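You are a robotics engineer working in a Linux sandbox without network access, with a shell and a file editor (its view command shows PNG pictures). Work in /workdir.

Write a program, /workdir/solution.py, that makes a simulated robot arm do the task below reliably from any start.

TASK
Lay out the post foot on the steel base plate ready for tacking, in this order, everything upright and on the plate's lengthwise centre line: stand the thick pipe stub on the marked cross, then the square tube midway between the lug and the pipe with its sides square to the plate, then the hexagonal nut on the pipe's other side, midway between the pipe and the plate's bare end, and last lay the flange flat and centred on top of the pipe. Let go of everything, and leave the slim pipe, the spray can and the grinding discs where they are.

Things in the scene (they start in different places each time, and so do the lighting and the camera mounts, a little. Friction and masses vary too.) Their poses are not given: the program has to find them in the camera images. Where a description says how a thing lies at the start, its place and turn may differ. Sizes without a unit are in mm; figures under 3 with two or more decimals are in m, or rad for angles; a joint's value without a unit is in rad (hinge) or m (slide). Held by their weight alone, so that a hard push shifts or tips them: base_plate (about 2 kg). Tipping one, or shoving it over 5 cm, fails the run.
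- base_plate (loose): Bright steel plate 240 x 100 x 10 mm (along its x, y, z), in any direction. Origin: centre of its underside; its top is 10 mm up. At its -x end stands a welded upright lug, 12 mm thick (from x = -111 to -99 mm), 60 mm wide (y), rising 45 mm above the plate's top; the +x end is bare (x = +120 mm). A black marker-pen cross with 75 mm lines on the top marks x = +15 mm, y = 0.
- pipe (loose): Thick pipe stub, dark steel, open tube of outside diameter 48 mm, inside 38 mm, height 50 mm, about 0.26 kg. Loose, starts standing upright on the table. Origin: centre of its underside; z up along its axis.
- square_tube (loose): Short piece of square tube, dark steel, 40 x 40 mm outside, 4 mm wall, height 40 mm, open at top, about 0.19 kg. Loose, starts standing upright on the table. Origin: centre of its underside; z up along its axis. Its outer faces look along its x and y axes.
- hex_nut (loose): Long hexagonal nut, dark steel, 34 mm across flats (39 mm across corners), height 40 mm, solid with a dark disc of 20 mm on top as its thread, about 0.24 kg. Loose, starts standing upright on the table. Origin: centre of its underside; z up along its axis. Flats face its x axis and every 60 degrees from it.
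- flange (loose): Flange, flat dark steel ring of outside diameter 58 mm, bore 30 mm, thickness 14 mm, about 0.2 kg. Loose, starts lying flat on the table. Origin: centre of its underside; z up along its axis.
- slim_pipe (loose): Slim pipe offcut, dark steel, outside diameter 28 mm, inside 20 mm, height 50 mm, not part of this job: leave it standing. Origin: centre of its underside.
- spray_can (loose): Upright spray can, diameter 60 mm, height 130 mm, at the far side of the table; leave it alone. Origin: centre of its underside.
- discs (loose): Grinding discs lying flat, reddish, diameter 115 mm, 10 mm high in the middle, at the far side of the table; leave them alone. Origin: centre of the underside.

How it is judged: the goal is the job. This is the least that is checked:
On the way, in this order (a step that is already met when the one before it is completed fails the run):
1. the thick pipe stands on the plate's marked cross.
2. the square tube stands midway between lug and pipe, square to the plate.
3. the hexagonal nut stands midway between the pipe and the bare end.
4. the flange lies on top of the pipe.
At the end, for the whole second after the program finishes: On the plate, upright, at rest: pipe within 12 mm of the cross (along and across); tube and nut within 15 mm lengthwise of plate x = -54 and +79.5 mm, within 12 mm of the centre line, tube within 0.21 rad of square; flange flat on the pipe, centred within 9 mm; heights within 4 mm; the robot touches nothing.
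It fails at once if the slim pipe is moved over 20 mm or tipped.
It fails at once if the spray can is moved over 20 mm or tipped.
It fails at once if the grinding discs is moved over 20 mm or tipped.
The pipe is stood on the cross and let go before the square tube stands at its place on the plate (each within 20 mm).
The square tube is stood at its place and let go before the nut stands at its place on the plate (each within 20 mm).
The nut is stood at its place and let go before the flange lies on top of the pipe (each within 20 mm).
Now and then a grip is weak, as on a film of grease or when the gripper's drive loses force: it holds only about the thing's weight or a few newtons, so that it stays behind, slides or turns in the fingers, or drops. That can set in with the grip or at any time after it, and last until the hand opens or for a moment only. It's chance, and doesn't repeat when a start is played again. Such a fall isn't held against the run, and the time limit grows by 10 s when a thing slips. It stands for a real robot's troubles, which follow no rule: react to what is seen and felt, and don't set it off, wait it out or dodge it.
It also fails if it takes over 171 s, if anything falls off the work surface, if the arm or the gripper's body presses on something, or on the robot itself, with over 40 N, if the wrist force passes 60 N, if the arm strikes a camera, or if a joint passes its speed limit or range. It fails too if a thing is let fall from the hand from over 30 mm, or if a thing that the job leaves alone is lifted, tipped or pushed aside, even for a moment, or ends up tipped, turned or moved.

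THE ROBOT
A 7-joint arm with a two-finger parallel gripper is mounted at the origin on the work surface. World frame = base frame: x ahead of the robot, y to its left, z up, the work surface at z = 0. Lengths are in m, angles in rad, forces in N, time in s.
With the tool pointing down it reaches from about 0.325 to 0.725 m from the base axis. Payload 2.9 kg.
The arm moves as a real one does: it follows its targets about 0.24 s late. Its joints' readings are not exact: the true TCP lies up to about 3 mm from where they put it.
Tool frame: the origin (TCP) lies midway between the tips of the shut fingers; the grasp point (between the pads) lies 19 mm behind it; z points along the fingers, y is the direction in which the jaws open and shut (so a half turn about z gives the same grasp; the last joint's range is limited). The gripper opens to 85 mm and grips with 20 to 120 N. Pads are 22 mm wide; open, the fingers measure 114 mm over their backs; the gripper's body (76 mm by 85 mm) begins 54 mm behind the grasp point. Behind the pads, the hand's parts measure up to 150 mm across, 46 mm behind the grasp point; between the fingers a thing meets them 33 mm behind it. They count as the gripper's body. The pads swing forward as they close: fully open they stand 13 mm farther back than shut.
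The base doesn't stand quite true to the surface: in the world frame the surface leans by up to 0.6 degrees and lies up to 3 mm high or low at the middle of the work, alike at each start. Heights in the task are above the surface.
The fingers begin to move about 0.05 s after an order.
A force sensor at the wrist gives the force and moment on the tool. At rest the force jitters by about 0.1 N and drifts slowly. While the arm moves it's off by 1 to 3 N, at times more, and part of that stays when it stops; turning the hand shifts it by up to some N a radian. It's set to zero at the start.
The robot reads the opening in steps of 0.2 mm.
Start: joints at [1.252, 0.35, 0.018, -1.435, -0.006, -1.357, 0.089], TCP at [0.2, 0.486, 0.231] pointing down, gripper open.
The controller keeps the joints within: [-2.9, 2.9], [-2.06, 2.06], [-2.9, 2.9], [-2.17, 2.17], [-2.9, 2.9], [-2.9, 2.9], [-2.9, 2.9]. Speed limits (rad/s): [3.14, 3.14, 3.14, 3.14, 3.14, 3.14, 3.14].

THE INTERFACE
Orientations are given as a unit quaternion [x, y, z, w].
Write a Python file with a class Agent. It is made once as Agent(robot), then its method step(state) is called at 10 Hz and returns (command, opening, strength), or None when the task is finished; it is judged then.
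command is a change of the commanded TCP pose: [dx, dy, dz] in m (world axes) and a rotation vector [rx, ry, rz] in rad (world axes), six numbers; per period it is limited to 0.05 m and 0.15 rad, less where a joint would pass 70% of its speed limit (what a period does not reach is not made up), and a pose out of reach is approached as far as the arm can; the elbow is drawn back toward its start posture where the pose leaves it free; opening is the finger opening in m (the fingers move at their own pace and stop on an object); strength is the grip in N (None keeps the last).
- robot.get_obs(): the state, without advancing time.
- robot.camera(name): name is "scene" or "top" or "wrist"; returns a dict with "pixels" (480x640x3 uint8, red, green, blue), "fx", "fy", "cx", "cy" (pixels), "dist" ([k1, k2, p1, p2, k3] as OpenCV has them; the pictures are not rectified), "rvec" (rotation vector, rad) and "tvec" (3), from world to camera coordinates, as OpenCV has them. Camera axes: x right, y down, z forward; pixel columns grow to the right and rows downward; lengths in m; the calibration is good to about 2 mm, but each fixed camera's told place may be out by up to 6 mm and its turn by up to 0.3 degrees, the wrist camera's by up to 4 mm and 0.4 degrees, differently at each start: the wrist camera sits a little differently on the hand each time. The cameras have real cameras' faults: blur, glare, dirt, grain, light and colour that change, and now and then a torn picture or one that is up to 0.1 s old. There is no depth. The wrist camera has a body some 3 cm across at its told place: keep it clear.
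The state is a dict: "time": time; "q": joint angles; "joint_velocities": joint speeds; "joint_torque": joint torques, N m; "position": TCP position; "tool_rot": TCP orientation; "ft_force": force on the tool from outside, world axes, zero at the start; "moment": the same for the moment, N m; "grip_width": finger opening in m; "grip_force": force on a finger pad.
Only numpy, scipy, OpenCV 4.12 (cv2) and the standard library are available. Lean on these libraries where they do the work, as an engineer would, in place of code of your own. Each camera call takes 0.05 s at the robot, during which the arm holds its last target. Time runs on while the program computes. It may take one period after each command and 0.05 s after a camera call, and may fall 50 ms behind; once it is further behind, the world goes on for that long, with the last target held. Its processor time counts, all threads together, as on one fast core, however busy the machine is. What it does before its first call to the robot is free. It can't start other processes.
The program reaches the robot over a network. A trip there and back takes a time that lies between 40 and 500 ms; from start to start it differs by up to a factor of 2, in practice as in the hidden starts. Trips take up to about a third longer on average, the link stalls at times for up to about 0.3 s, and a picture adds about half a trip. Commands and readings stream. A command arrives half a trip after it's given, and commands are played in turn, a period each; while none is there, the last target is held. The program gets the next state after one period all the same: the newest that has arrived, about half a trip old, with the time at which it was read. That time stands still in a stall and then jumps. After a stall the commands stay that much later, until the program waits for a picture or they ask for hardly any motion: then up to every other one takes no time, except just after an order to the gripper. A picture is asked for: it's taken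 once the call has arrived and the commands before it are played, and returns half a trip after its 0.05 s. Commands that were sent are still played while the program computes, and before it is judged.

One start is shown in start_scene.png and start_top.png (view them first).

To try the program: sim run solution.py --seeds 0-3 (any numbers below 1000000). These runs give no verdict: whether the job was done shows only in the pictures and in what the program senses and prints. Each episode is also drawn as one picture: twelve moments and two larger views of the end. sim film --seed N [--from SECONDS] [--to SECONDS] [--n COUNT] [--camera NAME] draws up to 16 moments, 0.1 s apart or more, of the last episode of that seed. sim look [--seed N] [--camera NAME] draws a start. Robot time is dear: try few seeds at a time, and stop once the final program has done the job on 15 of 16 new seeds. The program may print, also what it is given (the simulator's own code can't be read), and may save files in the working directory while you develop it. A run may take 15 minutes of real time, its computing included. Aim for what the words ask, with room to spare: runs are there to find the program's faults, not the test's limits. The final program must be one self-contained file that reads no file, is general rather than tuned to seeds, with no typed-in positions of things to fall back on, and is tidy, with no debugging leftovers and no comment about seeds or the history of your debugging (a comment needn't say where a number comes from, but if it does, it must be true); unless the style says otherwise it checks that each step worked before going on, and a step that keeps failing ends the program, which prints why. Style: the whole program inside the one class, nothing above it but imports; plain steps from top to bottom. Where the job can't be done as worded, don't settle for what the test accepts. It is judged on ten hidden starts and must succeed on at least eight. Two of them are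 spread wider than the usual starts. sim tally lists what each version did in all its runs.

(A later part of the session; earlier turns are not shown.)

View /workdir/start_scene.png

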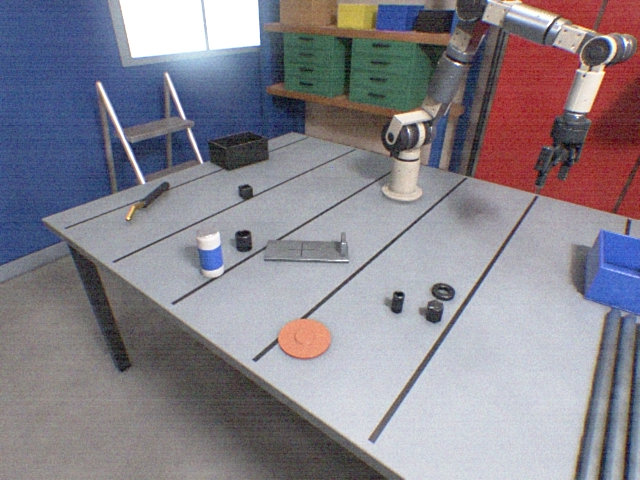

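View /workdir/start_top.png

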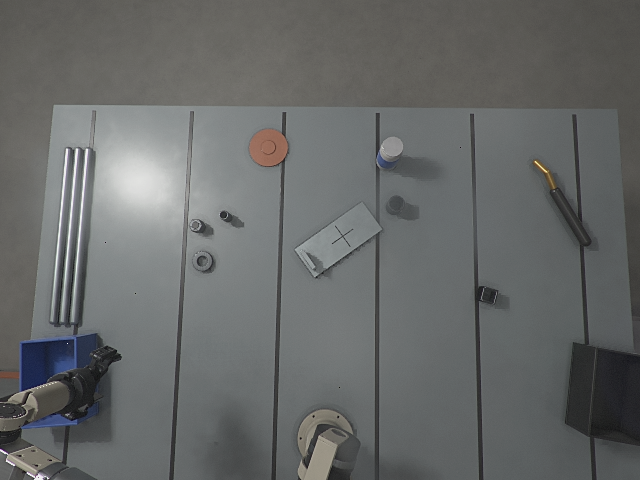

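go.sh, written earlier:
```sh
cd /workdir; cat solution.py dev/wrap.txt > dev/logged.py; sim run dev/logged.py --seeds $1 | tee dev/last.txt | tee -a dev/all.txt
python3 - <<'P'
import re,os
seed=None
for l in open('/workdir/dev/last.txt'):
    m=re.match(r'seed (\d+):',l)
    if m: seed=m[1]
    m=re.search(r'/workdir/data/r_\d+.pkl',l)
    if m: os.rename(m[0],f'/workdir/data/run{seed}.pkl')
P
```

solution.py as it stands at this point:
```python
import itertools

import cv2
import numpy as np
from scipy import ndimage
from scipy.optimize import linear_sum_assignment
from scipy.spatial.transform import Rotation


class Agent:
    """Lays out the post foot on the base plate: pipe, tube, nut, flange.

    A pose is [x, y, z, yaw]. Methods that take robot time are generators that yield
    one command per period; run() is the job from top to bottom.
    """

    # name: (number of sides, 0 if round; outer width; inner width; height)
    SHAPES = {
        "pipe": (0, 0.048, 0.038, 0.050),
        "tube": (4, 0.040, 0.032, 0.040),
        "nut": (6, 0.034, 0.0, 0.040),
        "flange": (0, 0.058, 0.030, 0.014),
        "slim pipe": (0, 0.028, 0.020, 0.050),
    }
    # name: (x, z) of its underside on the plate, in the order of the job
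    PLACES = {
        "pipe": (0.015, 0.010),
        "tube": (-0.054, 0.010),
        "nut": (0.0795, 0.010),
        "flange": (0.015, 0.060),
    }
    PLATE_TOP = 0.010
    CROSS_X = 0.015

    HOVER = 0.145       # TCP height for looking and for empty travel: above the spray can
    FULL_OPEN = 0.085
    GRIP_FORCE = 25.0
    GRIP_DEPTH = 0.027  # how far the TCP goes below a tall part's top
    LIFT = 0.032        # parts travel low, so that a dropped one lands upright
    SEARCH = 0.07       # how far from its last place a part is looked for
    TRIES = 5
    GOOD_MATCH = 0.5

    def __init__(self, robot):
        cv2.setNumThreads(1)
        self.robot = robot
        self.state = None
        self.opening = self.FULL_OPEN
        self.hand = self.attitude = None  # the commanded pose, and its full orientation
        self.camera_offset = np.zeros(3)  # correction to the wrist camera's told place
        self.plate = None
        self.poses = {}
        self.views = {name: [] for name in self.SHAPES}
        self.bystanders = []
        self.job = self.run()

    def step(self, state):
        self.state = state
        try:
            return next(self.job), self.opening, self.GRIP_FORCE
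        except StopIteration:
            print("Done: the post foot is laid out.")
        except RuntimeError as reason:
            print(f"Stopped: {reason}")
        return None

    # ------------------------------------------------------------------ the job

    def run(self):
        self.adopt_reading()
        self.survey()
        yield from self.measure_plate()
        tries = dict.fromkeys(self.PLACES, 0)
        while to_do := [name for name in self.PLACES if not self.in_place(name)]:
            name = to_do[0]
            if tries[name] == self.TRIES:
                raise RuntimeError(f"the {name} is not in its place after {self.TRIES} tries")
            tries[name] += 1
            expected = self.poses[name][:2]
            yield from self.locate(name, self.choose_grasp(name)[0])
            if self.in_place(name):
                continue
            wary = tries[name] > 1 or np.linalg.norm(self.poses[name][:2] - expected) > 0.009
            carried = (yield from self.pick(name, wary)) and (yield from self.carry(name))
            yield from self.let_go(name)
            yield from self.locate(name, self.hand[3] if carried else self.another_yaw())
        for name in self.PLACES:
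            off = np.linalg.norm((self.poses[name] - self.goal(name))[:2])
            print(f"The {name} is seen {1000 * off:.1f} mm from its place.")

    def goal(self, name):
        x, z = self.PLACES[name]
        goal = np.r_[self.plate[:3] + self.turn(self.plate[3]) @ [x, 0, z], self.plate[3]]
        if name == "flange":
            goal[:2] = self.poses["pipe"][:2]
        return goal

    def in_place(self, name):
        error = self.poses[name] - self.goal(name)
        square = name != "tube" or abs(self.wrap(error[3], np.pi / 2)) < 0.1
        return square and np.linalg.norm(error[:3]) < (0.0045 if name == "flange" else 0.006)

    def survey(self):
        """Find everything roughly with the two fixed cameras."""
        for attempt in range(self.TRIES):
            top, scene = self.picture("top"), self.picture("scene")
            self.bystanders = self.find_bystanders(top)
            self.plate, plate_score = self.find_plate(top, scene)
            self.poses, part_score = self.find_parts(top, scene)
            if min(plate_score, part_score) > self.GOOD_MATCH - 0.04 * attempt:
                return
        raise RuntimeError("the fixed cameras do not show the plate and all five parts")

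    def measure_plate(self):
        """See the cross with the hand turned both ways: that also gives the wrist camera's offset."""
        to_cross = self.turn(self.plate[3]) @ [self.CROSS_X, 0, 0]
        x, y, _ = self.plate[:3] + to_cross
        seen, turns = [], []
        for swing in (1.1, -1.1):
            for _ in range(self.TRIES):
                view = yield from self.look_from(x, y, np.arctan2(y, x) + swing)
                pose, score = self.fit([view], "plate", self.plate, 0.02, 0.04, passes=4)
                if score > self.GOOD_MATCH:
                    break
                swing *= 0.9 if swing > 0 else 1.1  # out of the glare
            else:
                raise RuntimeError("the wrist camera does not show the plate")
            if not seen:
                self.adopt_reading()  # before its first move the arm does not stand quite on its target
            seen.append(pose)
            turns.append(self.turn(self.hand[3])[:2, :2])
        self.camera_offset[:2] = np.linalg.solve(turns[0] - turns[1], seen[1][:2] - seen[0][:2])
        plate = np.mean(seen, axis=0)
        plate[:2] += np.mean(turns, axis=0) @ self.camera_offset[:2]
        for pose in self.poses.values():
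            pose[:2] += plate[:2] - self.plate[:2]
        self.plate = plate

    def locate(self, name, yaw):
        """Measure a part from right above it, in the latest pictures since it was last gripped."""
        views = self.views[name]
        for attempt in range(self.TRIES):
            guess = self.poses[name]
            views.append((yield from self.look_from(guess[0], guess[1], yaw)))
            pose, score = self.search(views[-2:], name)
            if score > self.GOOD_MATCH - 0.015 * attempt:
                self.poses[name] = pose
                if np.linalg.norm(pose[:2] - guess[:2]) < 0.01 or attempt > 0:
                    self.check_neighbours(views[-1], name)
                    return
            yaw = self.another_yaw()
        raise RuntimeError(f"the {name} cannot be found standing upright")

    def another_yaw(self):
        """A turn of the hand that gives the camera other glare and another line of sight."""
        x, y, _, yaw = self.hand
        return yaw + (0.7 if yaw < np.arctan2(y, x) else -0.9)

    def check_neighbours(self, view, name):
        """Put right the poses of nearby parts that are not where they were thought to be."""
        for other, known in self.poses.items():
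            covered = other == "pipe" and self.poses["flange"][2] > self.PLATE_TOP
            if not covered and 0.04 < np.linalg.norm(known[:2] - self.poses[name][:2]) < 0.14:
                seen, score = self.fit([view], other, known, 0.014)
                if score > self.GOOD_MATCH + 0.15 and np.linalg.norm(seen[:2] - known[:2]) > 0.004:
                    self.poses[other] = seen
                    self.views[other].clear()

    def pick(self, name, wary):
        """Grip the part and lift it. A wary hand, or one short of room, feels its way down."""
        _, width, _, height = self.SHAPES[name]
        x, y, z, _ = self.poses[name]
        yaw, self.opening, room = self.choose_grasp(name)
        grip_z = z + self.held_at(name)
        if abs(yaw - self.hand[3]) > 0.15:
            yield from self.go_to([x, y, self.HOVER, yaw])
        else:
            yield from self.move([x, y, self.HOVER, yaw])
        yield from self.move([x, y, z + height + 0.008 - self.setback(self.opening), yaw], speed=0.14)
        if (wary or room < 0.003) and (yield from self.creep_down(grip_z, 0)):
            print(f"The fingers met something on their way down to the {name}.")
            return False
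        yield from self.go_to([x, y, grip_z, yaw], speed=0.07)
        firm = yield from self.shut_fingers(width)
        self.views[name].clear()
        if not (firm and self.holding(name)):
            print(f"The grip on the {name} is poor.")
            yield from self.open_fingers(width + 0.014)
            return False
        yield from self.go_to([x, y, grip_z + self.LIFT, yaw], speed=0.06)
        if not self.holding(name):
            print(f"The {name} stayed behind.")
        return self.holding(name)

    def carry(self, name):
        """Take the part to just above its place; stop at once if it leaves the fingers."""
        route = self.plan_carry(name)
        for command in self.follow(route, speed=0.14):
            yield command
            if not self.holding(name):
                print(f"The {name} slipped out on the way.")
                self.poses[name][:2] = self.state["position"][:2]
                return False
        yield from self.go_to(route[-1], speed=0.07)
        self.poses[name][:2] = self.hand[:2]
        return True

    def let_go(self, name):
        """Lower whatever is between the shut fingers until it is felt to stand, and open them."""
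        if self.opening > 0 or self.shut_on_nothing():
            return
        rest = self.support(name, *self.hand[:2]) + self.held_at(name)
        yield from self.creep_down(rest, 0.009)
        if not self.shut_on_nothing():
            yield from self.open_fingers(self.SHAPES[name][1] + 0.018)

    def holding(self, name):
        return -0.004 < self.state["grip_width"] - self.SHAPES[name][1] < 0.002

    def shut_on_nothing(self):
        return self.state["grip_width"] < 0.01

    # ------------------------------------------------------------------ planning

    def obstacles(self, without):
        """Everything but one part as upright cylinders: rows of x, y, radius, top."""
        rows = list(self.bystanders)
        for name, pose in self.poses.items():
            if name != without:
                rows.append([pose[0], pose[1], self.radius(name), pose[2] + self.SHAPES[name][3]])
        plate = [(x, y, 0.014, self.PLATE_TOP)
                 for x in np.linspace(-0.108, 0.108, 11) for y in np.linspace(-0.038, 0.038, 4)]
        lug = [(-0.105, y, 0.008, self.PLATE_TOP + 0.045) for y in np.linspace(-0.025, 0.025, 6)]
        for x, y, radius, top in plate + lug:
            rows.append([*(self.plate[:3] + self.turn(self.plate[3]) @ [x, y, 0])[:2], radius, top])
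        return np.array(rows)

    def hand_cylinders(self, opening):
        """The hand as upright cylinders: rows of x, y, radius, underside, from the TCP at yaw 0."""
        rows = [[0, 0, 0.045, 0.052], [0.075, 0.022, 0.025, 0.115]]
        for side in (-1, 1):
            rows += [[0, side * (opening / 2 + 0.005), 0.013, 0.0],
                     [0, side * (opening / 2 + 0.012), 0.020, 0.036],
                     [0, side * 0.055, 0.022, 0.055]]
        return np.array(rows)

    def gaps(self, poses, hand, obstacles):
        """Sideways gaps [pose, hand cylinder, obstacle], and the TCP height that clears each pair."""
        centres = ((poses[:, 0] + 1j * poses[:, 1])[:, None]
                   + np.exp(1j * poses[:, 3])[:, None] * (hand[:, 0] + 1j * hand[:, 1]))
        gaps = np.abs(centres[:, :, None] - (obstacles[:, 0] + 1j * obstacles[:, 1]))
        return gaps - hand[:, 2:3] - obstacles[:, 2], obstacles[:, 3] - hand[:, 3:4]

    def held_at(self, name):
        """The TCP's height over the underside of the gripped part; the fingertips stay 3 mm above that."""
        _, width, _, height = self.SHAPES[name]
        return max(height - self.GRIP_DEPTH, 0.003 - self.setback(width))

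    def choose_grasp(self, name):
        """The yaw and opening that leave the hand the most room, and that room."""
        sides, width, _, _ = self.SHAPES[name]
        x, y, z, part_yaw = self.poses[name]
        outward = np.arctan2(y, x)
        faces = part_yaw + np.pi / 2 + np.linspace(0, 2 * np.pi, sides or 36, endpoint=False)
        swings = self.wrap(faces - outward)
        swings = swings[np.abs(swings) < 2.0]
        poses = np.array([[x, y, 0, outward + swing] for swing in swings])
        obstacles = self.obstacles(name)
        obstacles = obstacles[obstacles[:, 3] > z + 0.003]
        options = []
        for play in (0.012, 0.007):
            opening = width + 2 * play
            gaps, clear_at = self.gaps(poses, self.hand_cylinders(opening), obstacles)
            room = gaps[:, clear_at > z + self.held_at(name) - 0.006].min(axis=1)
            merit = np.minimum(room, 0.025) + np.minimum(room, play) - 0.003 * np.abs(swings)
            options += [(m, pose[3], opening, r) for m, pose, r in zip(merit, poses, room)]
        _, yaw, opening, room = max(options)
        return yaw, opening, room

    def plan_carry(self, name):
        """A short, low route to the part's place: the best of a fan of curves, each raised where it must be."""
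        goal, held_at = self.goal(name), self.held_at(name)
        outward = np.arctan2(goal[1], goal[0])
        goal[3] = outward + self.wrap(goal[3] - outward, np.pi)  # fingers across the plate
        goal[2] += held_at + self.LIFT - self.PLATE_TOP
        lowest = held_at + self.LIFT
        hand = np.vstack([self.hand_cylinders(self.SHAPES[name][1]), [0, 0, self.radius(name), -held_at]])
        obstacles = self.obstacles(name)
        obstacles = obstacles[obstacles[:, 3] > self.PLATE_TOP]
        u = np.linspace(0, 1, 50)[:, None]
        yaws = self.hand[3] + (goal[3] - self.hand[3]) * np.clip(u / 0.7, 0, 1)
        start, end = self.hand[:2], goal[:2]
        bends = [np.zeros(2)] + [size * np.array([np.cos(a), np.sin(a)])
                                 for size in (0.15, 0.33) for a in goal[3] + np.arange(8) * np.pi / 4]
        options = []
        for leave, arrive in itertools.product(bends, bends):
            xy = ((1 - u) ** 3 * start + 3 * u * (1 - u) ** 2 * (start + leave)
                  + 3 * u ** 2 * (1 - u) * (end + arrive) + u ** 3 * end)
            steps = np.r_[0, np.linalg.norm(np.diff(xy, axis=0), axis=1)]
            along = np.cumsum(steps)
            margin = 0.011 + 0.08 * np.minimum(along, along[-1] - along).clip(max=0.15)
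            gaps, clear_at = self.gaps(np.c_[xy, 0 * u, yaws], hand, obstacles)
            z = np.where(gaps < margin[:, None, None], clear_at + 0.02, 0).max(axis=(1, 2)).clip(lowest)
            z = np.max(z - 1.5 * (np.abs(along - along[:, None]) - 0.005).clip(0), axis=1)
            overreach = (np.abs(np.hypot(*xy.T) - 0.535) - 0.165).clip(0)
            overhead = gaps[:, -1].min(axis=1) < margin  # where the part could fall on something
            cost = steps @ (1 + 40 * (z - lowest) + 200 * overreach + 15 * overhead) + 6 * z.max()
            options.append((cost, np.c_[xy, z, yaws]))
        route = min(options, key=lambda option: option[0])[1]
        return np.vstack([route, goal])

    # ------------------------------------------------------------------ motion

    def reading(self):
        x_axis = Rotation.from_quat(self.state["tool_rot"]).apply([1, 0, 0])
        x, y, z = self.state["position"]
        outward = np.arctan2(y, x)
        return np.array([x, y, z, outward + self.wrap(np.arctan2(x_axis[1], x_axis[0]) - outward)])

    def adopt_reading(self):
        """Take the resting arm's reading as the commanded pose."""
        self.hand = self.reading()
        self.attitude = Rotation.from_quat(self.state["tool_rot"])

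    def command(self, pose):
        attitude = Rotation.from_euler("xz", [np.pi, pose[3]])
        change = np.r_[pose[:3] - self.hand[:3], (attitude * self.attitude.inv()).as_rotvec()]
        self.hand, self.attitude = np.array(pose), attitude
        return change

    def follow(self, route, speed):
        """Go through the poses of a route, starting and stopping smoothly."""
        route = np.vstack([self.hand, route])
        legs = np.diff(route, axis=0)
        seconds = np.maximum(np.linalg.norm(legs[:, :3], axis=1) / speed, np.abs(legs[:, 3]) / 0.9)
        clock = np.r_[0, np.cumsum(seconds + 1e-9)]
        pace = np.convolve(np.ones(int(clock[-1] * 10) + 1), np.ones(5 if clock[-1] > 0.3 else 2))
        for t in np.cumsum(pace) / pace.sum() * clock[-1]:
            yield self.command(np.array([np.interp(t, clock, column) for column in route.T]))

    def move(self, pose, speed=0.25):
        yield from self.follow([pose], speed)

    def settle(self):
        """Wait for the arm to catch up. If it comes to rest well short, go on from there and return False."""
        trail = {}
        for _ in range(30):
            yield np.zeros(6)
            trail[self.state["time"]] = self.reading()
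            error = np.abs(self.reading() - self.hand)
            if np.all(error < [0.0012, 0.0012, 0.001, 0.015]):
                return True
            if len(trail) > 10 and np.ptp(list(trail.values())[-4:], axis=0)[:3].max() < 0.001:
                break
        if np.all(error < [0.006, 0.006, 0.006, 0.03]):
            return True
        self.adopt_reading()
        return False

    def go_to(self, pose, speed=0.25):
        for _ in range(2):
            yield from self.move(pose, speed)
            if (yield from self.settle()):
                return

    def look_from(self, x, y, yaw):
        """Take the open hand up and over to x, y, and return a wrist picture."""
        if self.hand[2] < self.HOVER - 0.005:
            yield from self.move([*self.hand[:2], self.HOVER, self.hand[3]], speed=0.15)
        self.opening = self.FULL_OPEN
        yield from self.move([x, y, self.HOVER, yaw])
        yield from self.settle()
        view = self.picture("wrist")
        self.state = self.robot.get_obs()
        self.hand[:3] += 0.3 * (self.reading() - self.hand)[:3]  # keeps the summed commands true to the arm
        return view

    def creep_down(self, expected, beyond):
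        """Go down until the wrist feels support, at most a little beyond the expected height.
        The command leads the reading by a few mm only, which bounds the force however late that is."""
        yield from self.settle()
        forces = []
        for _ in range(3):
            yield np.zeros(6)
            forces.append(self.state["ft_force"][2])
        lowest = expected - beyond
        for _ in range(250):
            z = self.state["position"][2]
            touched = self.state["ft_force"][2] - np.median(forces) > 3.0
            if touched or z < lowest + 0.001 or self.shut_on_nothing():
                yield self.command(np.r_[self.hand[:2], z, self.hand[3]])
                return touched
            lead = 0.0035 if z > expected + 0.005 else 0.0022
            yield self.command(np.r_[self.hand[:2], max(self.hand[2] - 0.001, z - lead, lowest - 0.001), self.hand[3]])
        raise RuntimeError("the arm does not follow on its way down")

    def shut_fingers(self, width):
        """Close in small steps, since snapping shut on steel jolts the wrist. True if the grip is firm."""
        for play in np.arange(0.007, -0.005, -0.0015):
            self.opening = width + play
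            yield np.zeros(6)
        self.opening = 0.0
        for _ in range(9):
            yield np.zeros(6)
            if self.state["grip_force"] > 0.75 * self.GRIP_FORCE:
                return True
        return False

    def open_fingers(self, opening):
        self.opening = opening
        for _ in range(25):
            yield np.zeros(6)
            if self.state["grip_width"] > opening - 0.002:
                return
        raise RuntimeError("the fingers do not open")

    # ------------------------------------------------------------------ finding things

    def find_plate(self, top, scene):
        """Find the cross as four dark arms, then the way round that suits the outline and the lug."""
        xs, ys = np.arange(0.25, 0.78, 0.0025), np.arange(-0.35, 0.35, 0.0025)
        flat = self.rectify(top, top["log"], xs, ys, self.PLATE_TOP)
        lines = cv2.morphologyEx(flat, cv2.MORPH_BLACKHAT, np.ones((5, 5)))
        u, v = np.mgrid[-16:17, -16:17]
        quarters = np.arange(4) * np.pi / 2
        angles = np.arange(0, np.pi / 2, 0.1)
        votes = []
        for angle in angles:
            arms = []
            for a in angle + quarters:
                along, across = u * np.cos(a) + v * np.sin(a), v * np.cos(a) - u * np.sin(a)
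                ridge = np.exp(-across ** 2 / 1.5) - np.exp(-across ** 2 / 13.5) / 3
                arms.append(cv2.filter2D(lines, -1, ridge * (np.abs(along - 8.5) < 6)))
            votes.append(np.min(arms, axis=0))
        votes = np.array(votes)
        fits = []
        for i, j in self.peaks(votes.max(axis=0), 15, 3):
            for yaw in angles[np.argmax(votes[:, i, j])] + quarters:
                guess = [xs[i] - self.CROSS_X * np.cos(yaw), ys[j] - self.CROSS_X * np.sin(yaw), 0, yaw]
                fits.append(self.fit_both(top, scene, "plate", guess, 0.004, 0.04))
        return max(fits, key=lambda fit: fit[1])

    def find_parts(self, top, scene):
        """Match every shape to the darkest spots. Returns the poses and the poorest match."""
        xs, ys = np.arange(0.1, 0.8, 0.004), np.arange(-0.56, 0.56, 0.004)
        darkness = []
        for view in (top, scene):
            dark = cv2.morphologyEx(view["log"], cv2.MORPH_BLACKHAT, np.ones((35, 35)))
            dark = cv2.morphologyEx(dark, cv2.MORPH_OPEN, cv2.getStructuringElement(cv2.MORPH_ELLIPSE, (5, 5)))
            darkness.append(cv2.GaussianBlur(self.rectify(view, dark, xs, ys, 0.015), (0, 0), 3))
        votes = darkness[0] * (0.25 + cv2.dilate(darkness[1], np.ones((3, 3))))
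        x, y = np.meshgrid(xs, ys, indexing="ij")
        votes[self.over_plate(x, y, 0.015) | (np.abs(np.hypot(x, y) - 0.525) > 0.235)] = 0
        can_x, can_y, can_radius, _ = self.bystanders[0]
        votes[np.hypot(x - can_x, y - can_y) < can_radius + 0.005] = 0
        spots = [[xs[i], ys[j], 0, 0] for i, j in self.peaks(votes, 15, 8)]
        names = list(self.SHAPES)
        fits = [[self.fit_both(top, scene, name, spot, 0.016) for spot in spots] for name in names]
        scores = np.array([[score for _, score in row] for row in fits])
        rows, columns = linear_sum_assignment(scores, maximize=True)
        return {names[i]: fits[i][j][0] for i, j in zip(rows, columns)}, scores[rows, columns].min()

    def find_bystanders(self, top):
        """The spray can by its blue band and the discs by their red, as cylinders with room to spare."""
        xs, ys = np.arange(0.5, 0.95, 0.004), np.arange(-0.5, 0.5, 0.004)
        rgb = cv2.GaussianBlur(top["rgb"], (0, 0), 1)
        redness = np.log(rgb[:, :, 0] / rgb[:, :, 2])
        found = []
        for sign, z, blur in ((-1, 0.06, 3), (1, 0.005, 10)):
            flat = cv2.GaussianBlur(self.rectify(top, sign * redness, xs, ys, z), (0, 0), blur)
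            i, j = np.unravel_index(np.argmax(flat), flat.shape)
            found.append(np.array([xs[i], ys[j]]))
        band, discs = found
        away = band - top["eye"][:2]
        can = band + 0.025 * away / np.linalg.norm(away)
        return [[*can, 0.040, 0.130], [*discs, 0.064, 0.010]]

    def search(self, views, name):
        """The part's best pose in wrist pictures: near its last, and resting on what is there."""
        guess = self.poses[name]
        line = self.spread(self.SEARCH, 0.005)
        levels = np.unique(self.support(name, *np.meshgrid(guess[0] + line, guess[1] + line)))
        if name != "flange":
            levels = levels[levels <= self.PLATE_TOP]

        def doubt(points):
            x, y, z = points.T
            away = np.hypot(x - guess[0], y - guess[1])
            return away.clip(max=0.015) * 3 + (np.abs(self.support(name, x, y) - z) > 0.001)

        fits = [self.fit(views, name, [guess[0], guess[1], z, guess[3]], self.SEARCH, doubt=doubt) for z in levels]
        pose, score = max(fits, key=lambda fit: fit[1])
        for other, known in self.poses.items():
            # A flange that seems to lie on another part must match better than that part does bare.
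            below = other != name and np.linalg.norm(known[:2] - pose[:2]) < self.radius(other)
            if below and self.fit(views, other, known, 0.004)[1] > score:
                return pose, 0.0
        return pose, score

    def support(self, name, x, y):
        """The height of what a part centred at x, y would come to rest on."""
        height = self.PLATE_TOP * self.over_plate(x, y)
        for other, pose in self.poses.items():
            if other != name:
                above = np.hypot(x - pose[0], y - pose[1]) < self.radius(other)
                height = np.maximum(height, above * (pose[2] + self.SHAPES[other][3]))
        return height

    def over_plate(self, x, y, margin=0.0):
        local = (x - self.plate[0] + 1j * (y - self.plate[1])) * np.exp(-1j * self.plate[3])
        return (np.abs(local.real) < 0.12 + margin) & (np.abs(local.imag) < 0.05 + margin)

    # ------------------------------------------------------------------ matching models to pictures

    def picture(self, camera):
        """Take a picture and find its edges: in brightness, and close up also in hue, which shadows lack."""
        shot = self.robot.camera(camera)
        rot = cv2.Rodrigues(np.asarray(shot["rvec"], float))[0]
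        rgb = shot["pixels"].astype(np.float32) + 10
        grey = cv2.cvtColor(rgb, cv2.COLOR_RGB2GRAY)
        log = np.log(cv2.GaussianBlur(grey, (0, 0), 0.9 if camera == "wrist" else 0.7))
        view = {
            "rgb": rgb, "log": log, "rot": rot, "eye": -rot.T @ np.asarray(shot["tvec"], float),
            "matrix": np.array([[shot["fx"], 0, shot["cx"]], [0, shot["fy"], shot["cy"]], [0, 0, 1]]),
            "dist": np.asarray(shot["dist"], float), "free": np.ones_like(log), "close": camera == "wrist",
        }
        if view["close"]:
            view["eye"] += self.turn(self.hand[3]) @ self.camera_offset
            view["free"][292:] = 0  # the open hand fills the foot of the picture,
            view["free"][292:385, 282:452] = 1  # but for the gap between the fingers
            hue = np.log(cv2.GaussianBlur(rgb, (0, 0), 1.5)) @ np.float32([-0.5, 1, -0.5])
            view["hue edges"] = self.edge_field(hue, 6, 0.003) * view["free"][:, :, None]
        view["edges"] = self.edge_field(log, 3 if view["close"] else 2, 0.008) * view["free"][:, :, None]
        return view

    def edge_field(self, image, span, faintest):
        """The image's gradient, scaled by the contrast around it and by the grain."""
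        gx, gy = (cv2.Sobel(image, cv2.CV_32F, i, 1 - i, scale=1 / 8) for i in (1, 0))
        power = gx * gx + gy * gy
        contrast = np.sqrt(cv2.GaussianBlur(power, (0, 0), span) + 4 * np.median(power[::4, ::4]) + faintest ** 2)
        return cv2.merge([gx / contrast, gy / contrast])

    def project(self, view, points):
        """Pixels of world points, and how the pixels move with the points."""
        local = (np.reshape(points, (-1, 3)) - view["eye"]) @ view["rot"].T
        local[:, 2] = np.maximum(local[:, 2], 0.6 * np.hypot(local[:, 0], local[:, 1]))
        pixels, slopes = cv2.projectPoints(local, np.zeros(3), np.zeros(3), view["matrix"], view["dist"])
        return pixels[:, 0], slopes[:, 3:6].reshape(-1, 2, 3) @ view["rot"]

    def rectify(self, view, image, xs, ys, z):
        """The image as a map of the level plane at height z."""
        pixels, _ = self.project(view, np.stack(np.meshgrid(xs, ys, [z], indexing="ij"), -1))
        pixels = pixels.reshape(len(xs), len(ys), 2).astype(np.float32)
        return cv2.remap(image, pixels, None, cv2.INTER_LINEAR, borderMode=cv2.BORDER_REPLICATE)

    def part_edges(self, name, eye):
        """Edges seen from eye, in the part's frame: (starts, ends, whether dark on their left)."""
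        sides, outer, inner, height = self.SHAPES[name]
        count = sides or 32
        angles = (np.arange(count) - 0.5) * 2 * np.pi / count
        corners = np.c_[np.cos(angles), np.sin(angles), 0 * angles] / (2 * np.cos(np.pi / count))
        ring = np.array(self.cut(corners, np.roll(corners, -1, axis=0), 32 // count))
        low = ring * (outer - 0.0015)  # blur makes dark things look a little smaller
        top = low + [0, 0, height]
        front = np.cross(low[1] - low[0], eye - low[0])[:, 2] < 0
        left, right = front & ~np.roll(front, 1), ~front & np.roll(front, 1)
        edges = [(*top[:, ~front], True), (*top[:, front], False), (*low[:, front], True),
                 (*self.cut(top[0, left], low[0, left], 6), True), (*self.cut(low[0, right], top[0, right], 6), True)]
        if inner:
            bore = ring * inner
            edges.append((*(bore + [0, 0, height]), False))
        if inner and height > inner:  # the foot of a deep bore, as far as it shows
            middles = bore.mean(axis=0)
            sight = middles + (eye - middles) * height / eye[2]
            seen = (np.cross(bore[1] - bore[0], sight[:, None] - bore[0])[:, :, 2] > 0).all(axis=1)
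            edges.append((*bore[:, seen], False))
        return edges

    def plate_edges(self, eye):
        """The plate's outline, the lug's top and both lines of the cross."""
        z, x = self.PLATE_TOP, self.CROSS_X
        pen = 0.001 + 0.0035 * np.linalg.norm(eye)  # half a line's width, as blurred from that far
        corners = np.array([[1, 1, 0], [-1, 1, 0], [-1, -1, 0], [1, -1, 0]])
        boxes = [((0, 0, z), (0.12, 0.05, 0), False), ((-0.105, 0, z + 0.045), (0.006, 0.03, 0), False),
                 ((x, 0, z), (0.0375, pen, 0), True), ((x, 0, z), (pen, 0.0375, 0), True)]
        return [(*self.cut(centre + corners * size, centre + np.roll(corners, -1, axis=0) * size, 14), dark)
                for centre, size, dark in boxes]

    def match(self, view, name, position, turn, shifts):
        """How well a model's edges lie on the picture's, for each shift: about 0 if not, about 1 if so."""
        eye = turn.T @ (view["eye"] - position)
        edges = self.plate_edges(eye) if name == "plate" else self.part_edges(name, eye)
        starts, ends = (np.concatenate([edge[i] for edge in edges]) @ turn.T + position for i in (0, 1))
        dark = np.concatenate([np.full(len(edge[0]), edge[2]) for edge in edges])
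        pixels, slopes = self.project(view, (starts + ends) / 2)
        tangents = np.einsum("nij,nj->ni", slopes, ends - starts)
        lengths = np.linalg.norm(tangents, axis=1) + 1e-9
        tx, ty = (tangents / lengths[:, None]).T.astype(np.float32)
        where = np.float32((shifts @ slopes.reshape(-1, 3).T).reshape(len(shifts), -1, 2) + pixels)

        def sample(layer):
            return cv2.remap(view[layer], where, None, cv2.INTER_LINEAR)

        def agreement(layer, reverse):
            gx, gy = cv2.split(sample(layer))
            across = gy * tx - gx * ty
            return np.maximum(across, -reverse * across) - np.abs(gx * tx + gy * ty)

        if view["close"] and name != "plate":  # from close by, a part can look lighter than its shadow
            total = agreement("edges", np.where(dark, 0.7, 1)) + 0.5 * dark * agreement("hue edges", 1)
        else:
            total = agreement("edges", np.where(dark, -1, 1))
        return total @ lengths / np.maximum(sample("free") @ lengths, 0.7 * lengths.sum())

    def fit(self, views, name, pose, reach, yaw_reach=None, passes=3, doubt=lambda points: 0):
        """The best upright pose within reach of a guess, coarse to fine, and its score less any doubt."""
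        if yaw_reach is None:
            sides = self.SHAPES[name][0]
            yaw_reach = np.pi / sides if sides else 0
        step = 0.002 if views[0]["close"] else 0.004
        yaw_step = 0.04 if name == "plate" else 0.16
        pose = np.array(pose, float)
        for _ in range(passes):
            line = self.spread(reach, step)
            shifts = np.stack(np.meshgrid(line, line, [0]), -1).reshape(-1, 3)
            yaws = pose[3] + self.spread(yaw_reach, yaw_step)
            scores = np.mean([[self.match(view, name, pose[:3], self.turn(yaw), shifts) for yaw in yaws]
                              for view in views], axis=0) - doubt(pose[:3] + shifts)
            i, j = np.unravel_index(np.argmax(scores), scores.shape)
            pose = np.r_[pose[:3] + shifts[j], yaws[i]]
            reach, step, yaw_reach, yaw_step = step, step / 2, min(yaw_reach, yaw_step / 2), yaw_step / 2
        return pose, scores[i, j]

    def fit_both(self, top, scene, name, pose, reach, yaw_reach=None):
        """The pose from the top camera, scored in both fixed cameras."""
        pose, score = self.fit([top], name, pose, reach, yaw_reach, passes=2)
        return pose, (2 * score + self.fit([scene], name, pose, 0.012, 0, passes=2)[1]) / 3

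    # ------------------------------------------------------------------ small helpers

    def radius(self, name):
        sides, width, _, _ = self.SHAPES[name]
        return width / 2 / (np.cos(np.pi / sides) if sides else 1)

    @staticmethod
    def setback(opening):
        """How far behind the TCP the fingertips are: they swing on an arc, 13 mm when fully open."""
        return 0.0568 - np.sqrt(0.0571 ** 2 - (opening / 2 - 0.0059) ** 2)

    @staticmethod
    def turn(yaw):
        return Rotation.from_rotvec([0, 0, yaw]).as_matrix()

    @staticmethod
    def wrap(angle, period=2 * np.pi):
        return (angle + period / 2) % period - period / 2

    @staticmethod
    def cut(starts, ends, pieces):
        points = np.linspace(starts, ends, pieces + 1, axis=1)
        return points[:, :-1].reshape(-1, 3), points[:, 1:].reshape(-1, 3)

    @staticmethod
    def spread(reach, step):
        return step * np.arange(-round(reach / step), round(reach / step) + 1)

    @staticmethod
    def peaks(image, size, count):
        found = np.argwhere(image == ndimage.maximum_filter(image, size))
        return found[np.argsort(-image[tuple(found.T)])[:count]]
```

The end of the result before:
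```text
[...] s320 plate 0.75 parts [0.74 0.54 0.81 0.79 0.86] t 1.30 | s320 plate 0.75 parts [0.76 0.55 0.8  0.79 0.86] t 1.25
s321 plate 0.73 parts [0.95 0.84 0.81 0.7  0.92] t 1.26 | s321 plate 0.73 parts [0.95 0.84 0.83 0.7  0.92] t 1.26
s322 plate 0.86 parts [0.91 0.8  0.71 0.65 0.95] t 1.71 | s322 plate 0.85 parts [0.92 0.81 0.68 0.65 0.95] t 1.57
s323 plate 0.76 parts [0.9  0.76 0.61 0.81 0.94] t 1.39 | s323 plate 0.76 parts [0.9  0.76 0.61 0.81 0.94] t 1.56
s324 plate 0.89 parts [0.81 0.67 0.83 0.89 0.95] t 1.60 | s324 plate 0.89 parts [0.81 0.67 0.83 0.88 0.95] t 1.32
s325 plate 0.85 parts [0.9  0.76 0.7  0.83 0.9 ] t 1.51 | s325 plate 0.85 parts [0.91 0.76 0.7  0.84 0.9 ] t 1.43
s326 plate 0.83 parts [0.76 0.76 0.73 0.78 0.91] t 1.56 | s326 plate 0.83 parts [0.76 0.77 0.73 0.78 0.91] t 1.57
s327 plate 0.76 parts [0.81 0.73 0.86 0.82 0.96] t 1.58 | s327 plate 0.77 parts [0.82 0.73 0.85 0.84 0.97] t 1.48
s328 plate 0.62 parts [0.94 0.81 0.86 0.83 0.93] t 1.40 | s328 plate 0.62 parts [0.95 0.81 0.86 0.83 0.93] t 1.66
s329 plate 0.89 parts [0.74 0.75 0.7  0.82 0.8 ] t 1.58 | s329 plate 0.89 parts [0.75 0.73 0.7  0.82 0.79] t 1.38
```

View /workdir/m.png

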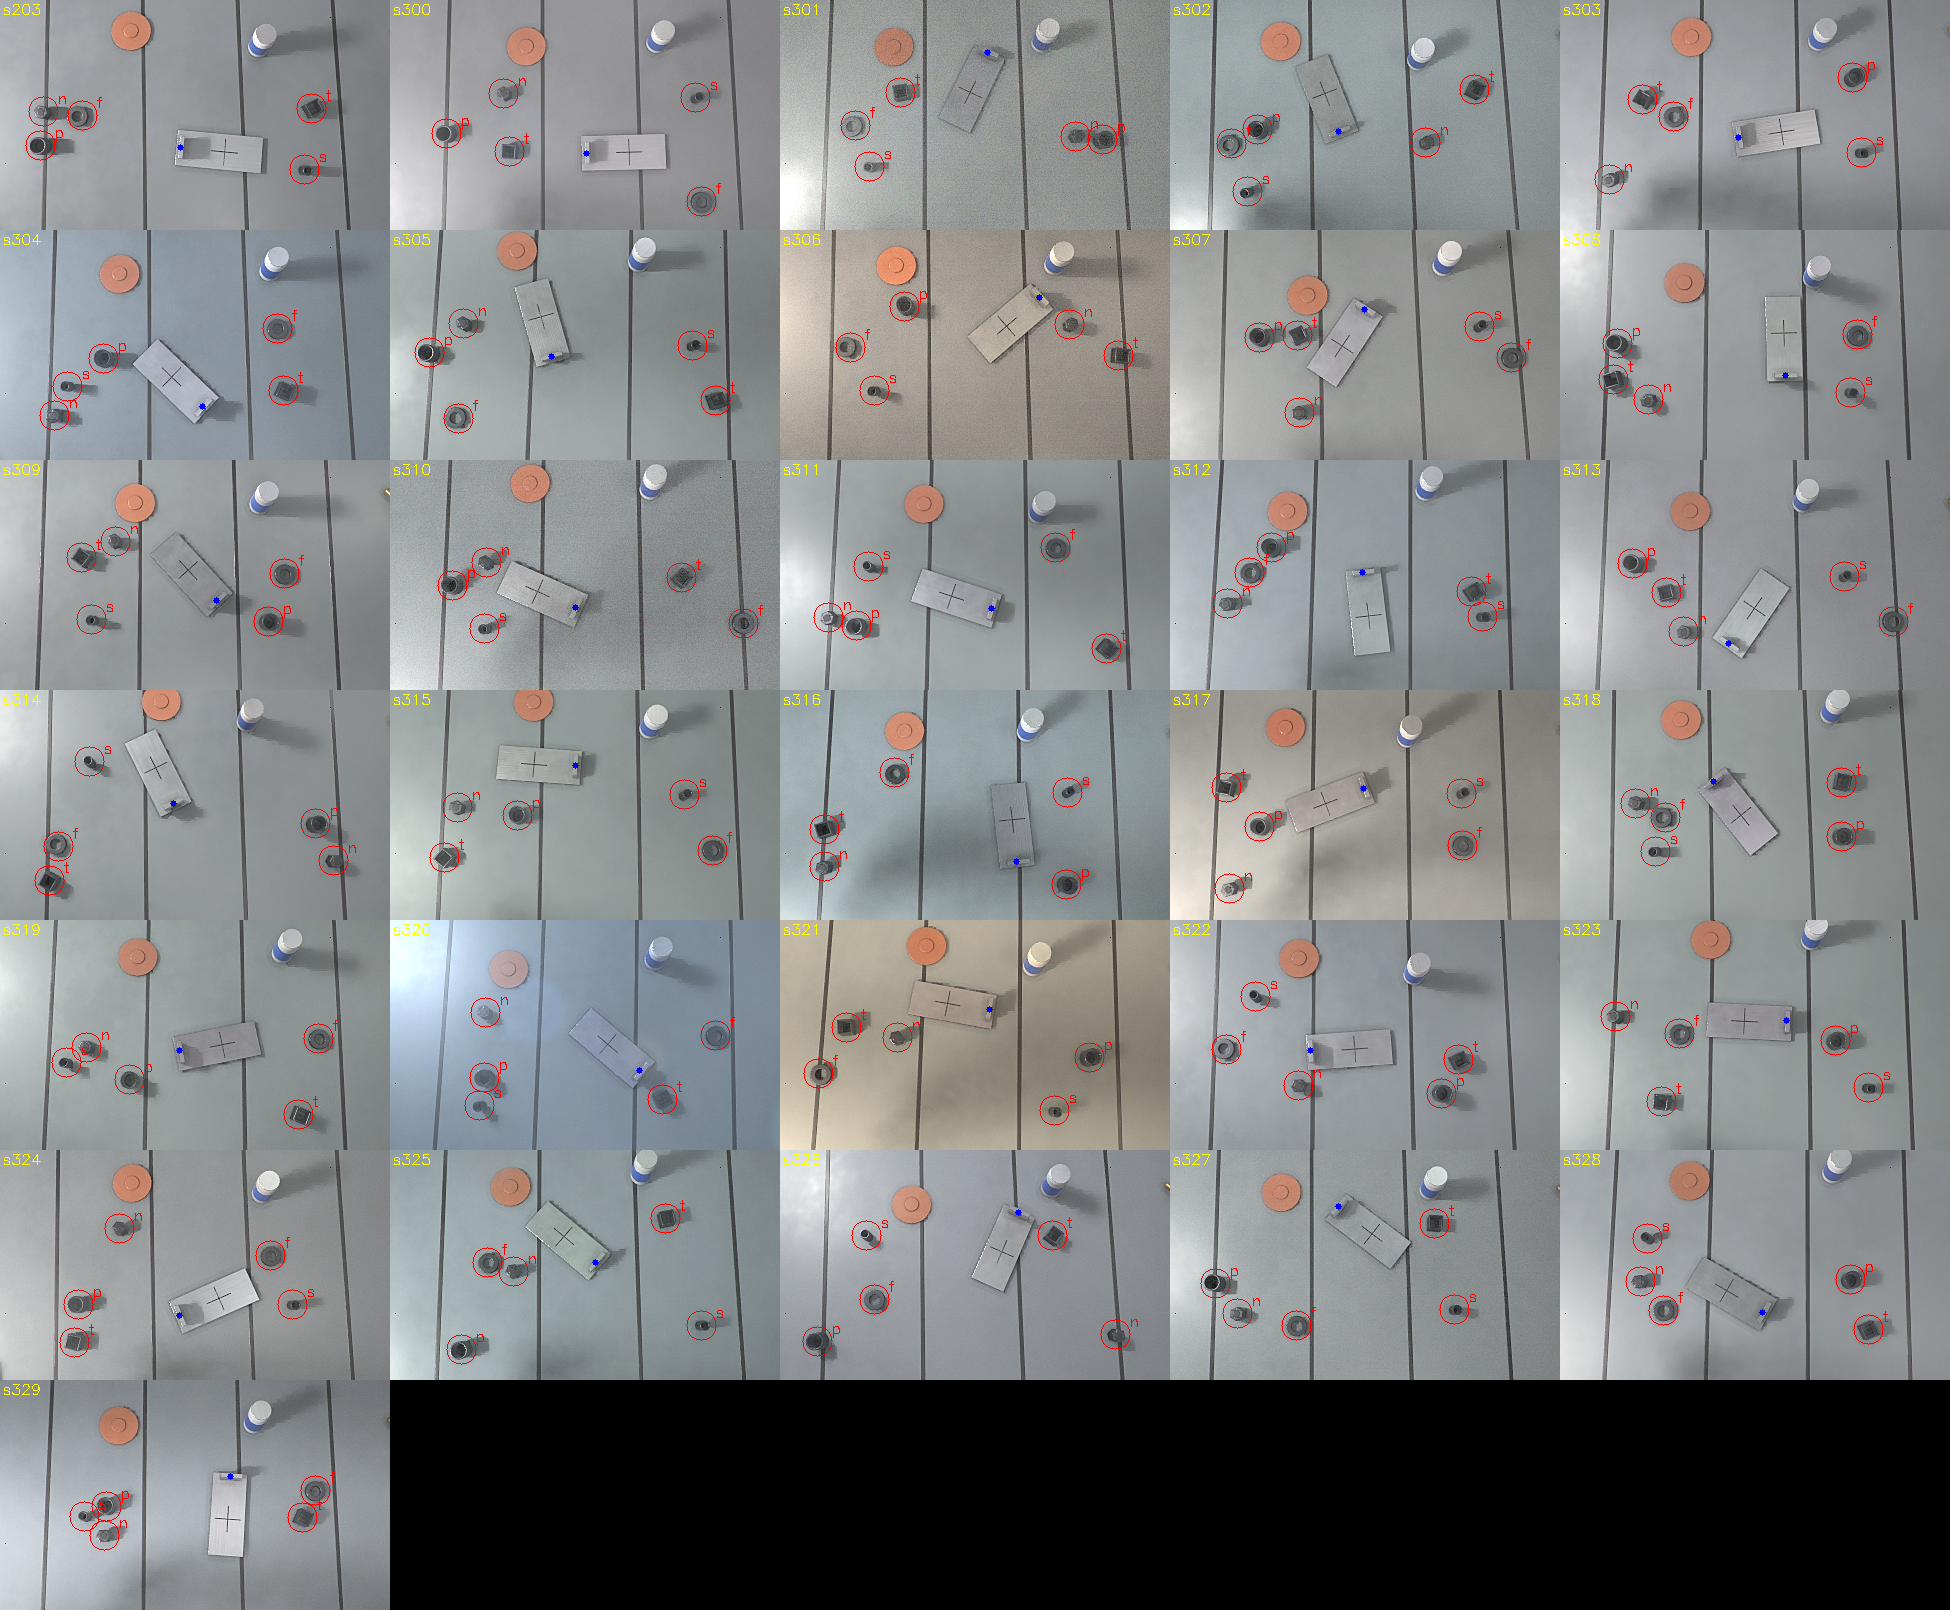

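```bash
cd /workdir; python3 - <<'E'
s=open('dev/src.py').read()
def rep(a,b):
    global s
    assert s.count(a)==1,(a,s.count(a)); s=s.replace(a,b)
rep("        loaded = not self.fingers_empty()\n","")
rep("def creep_down(self, expected, beyond):","def creep_down(self, expected, beyond, loaded):")
rep("self.creep_down(rest, 0.009)","self.creep_down(rest, 0.009, loaded=True)")
rep("self.creep_down(grip_z, 0)","self.creep_down(grip_z, 0, loaded=False)")
open('dev/src.py','w').write(s)
E
bash dev/go.sh 203,307,327,329 | grep -vE "locate|offset|survey|layout"; python3 - <<'E'
import pickle,numpy as np
np.set_printoptions(precision=2,suppress=True,linewidth=220,legacy='1.25')
for s in (203,307,327,329):
    log,p,notes=pickle.load(open(f'/workdir/data/run{s}.pkl','rb'))
    for n in notes:
        if n[2][0]=='route':print('  ',round(n[0],1),n[2][1])
    print([round(n[2][4],2) for n in notes if n[2][0]=='locate'])
t=[n[0] for n in notes if n[2][0]=='grip'][-1]
for l in log:
    if t-1.2<l['time']<t+1.5: print('%.2f'%l['time'],l['joint_velocities'],l['ft_force'],'%.1f %.1f %.1f'%(l['opening']*1000,l['grip_width']*1000,l['grip_force']))
E
```

```text
seed 203: ran (131.61 s, 2.57 s of it while the program computed)
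  peaks (forces smoothed over 0.04 s; joint_speed as a share of its limit): {'wrist_N': 14.4, 'joint_speed': 0.73}
  printed:
    18.4 grip pipe 0.048 20.3928 [-0.268  -0.5704 -0.5731] 0.0375
    33.0 touch -0.0007 0.0478
    43.2 grip tube 0.0396 25.9692 [0.8797 0.5611 1.9279] 0.1072
    54.1 touch 0.0021 0.0396
    65.4 grip nut 0.034 24.8122 [-0.0729  0.676   3.5387] 0.0427
    80.5 touch -0.0007 0.034
    99.3 grip flange 0.0564 21.8458 [0.448  0.0293 2.3559] 0.1707
    The flange stayed behind.
    114.6 grip flange 0.0558 25.2518 [-0.4591  0.9988 10.6258] 0.1723
    127.3 touch -0.0 0.0558
    The pipe is seen 2.2 mm from its place.
    The tube is seen 5.4 mm from its place.
    The nut is seen 3.2 mm from its place.
    The flange is seen 2.1 mm from its place.
    Done: the post foot is laid out.
    /workdir/data/r_359794822.pkl
seed 307: ran (100.96 s, 2.66 s of it while the program computed)
  peaks (forces smoothed over 0.04 s; joint_speed as a share of its limit): {'wrist_N': 9.48, 'joint_speed': 0.27}
  printed:
    17.8 grip pipe 0.0474 26.2157 [ 0.6143 -0.328  -1.2415] 0.0351
    28.8 touch -0.0001 0.0474
    38.8 grip tube 0.0396 26.6867 [ 0.5397 -0.0144 -1.2898] 0.0306
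    51.2 touch -0.0006 0.0396
    64.1 grip nut 0.0337 25.8905 [ 0.9092 -0.9906  3.3183] 0.0777
    74.7 touch -0.0012 0.0337
    84.7 grip flange 0.0569 21.6467 [-1.011   0.2703  7.6791] 0.0316
    96.9 touch 0.0008 0.0565
    The pipe is seen 2.1 mm from its place.
    The tube is seen 2.5 mm from its place.
    The nut is seen 2.5 mm from its place.
    The flange is seen 2.2 mm from its place.
    Done: the post foot is laid out.
    /workdir/data/r_304412798.pkl
seed 327: ran (110.57 s, 2.62 s of it while the program computed)
  peaks (forces smoothed over 0.04 s; joint_speed as a share of its limit): {'wrist_N': 8.79, 'joint_speed': 0.29}
  printed:
    6.0 adopt [ 0.0067 -0.0012  0.0021 -0.003 ]
    18.7 grip pipe 0.0467 26.178 [ 0.0444  0.2503 -1.1315] 0.083
    30.5 touch -0.0019 0.0467
    48.8 grip tube 0.0396 25.7931 [ 0.8523 -0.5463  1.6036] -0.0195
    62.6 touch 0.0005 0.0396
    73.5 grip nut 0.0337 26.1257 [-0.0109 -0.0562  0.7705] 0.1173
    85.0 touch -0.0032 0.0337
    95.3 grip flange 0.0558 28.2009 [-0.0103  0.8091  0.811 ] 0.2343
    106.6 touch -0.0029 0.0558
    The pipe is seen 2.2 mm from its place.
    The tube is seen 1.6 mm from its place.
    The nut is seen 2.2 mm from its place.
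    The flange is seen 1.8 mm from its place.
    Done: the post foot is laid out.
    /workdir/data/r_314649368.pkl
seed 329: ran (92.74 s, 3.06 s of it while the program computed)
  peaks (forces smoothed over 0.04 s; joint_speed as a share of its limit): {'wrist_N': 11.51, 'joint_speed': 0.27}
  printed:
    17.1 grip pipe 0.0476 25.3456 [-0.3481  1.2091  3.3043] 0.0252
    27.0 touch -0.0006 0.0476
    36.4 grip tube 0.0396 25.9889 [0.0773 0.9364 1.8621] 0.051
    46.1 touch -0.0001 0.0396
    57.2 grip nut 0.0337 26.6996 [-0.2276  0.5987  0.4993] 0.0468
    68.3 touch -0.0007 0.0337
    78.3 grip flange 0.0569 26.1302 [-0.0357  0.918   5.8899] 0.1428
    88.6 touch 0.0008 0.0567
    The pipe is seen 2.5 mm from its place.
    The tube is seen 1.1 mm from its place.
    The nut is seen 2.5 mm from its place.
    The flange is seen 1.5 mm from its place.
    Done: the post foot is laid out.
    /workdir/data/r_285848433.pkl
seed 203 drawn, picture: /workdir/pics/film_80_203.png
seed 307 drawn, picture: /workdir/pics/film_80_307.png
seed 327 drawn, picture: /workdir/pics/film_80_327.png
seed 329 drawn, picture: /workdir/pics/film_80_329.png
4 run
   20.1 [[471.0, 428.0, 55.0], [450.0, 368.0, 55.0], [472.0, 279.0, 55.0], [515.0, 175.0, 55.0], [556.0, 72.0, 55.0], [573.0, -16.0, 55.0], [544.0, -73.0, 55.0], [446.0, -84.0, 55.0]]
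   44.8 [[563.0, -334.0, 45.0], [569.0, -213.0, 45.0], [559.0, -128.0, 45.0], [537.0, -71.0, 45.0], [510.0, -38.0, 45.0], [483.0, -21.0, 45.0], [463.0, -16.0, 45.0], [454.0, -15.0, 45.0]]
   67.0 [[566.0, 424.0, 45.0], [628.0, 304.0, 45.0], [646.0, 176.0, 45.0], [630.0, 52.0, 45.0], [591.0, -55.0, 45.0], [539.0, -132.0, 45.0], [485.0, -167.0, 45.0], [438.0, -148.0, 45.0]]
   116.2 [[552.0, 332.0, 30.0], [564.0, 306.0, 30.0], [589.0, 242.0, 30.0], [614.0, 156.0, 30.0], [626.0, 63.0, 30.0], [612.0, -18.0, 30.0], [557.0, -73.0, 48.0], [448.0, -83.0, 80.0]]
[0.69, 0.7, 0.8, 0.7, 0.6, 0.78, 0.77, 0.8, 0.88, 0.88, 0.81]
   19.4 [[588.0, 314.0, 55.0], [533.0, 297.0, 55.0], [496.0, 272.0, 55.0], [476.0, 239.0, 55.0], [473.0, 201.0, 55.0], [486.0, 161.0, 55.0], [515.0, 120.0, 55.0], [560.0, 81.0, 55.0]]
   40.3 [[591.0, 202.0, 45.0], [480.0, 162.0, 45.0], [420.0, 99.0, 45.0], [404.0, 30.0, 45.0], [424.0, -26.0, 45.0], [471.0, -54.0, 45.0], [538.0, -37.0, 45.0], [616.0, 42.0, 45.0]]
   65.7 [[376.0, 201.0, 45.0], [376.0, 201.0, 45.0], [380.0, 200.0, 45.0], [389.0, 196.0, 45.0], [404.0, 187.0, 45.0], [427.0, 173.0, 45.0], [461.0, 150.0, 45.0], [507.0, 119.0, 45.0]]
   86.3 [[516.0, -394.0, 30.0], [510.0, -321.0, 30.0], [514.0, -235.0, 30.0], [523.0, -145.0, 30.0], [535.0, -59.0, 30.0], [548.0, 13.0, 80.0], [558.0, 62.0, 80.0], [562.0, 81.0, 80.0]]
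[0.76, 0.61, 0.76, 0.66, 0.92, 0.9, 0.88, 0.74]
   20.2 [[511.0, 413.0, 55.0], [518.0, 346.0, 55.0], [526.0, 275.0, 55.0], [536.0, 203.0, 55.0], [552.0, 133.0, 55.0], [575.0, 68.0, 55.0], [607.0, 11.0, 55.0], [651.0, -35.0, 55.0]]
   50.3 [[677.0, -217.0, 114.0], [561.0, -206.0, 45.0], [492.0, -152.0, 45.0], [464.0, -76.0, 45.0], [475.0, -0.0, 45.0], [519.0, 55.0, 45.0], [594.0, 69.0, 45.0], [693.0, 20.0, 45.0]]
   75.0 [[424.0, 345.0, 45.0], [428.0, 326.0, 45.0], [440.0, 276.0, 45.0], [460.0, 205.0, 45.0], [488.0, 123.0, 45.0], [522.0, 40.0, 45.0], [563.0, -32.0, 45.0], [611.0, -85.0, 45.0]]
   96.9 [[387.0, 183.0, 30.0], [477.0, 112.0, 30.0], [533.0, 67.0, 30.0], [564.0, 41.0, 46.0], [580.0, 26.0, 80.0], [594.0, 14.0, 80.0], [615.0, -3.0, 80.0], [653.0, -34.0, 80.0]]
[0.71, 0.79, 0.85, 0.82, 1.02, 1.03, 0.97, 0.71]
   18.6 [[519.0, 247.0, 55.0], [515.0, 198.0, 55.0], [512.0, 170.0, 55.0], [509.0, 151.0, 55.0], [506.0, 128.0, 55.0], [501.0, 87.0, 55.0], [494.0, 15.0, 55.0], [484.0, -99.0, 55.0]]
   37.9 [[487.0, -316.0, 45.0], [490.0, -312.0, 45.0], [498.0, -300.0, 45.0], [509.0, -280.0, 45.0], [522.0, -251.0, 45.0], [534.0, -212.0, 45.0], [545.0, -164.0, 45.0], [553.0, -105.0, 45.0]]
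   58.7 [[436.0, 251.0, 45.0], [433.0, 202.0, 45.0], [432.0, 175.0, 45.0], [433.0, 156.0, 45.0], [434.0, 133.0, 45.0], [433.0, 92.0, 45.0], [429.0, 21.0, 45.0], [420.0, -94.0, 45.0]]
   80.0 [[566.0, -357.0, 30.0], [531.0, -306.0, 30.0], [508.0, -256.0, 30.0], [494.0, -207.0, 49.0], [487.0, -165.0, 80.0], [485.0, -131.0, 80.0], [486.0, -108.0, 80.0], [486.0, -100.0, 80.0]]
[0.79, 0.83, 0.85, 0.67, 0.88, 0.82, 0.93, 0.78]
77.11 [-0.01  0.    0.01 -0.01 -0.01  0.    0.01] [ 0.03  0.79 -0.03] 68.0 82.0 0.0
77.17 [-0.01  0.    0.02 -0.   -0.02  0.    0.01] [ 0.15  0.84 -0.16] 66.5 82.0 0.0
77.31 [-0.01  0.    0.01 -0.   -0.01  0.    0.01] [ 0.17  0.62 -0.24] 65.0 82.0 0.0
77.41 [-0.01 -0.    0.01 -0.   -0.01  0.    0.01] [ 0.    0.65 -0.17] 63.5 79.6 0.0
77.50 [-0.01 -0.    0.01 -0.01 -0.01 -0.    0.01] [ 0.08  0.69 -0.18] 62.0 67.5 0.0
77.58 [-0.01 -0.    0.01 -0.   -0.01  0.    0.01] [-0.01  0.6  -0.09] 60.5 66.6 0.0
77.67 [-0.01  0.    0.02 -0.   -0.01 -0.    0.  ] [-0.04  0.67  0.09] 59.0 64.9 0.0
77.81 [-0.   -0.    0.01 -0.   -0.01  0.    0.01] [ 0.01  0.62 -0.08] 57.5 63.4 0.0
77.90 [-0.   -0.    0.01 -0.   -0.01 -0.    0.01] [ 0.03  0.73 -0.06] 56.0 61.9 0.0
78.00 [-0.01  0.    0.01 -0.    0.    0.    0.  ] [-0.16  0.5   0.18] 54.5 60.4 0.1
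78.09 [-0.   -0.    0.01 -0.   -0.01  0.    0.01] [0.05 0.57 0.17] 49.0 59.0 0.2
78.19 [-0.   -0.01  0.01 -0.01 -0.   -0.01  0.01] [0.16 0.63 3.55] 49.0 57.7 11.4
78.30 [-0.01  0.01  0.01  0.01 -0.01 -0.01  0.  ] [-0.04  0.92  5.89] 49.0 56.9 26.1
78.40 [-0.01  0.    0.01  0.01 -0.01 -0.    0.  ] [-0.13  0.84  6.89] 49.0 56.9 26.2
78.47 [-0.01 -0.    0.01 -0.   -0.01 -0.    0.01] [-0.14  1.01  7.44] 49.0 56.9 26.3
78.47 [-0.01 -0.    0.01 -0.   -0.01 -0.    0.01] [-0.14  1.01  7.44] 49.0 56.9 26.3
78.47 [-0.01 -0.    0.01 -0.   -0.01 -0.    0.01] [-0.14  1.01  7.44] 49.0 56.9 26.3
78.81 [-0.   -0.    0.01 -0.   -0.01  0.    0.  ] [-1.22  1.46  7.17] 49.0 56.9 26.3
78.91 [-0. -0.  0. -0. -0. -0.  0.] [-1.1   1.38  6.25] 49.0 56.9 26.2
79.01 [-0.01 -0.    0.01 -0.01 -0.   -0.    0.  ] [-0.73  0.73  3.27] 49.0 56.9 26.0
79.07 [-0.01 -0.01  0.01 -0.02  0.01  0.01  0.01] [ 0.    0.27 -0.15] 49.0 56.7 26.6
79.17 [-0.   -0.05  0.01  0.   -0.   -0.06  0.  ] [-0.02  0.93 -1.92] 49.0 56.7 27.0
79.31 [-0.01 -0.06  0.01  0.    0.   -0.08  0.01] [-0.12  0.45 -1.75] 49.0 56.7 27.0
79.40 [-0.01 -0.06  0.01  0.03 -0.01 -0.12  0.  ] [ 0.19  0.89 -1.56] 49.0 56.7 27.0
79.51 [-0.01 -0.06  0.01  0.05 -0.01 -0.08 -0.  ] [ 0.15  0.58 -0.99] 49.0 56.7 27.0
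79.60 [-0.   -0.05  0.01  0.04 -0.   -0.07  0.  ] [-0.06  0.63 -1.86] 49.0 56.7 27.0
79.71 [-0.01 -0.04  0.01  0.03 -0.01 -0.06  0.  ] [-0.2   0.5  -1.93] 49.0 56.7 27.0
```

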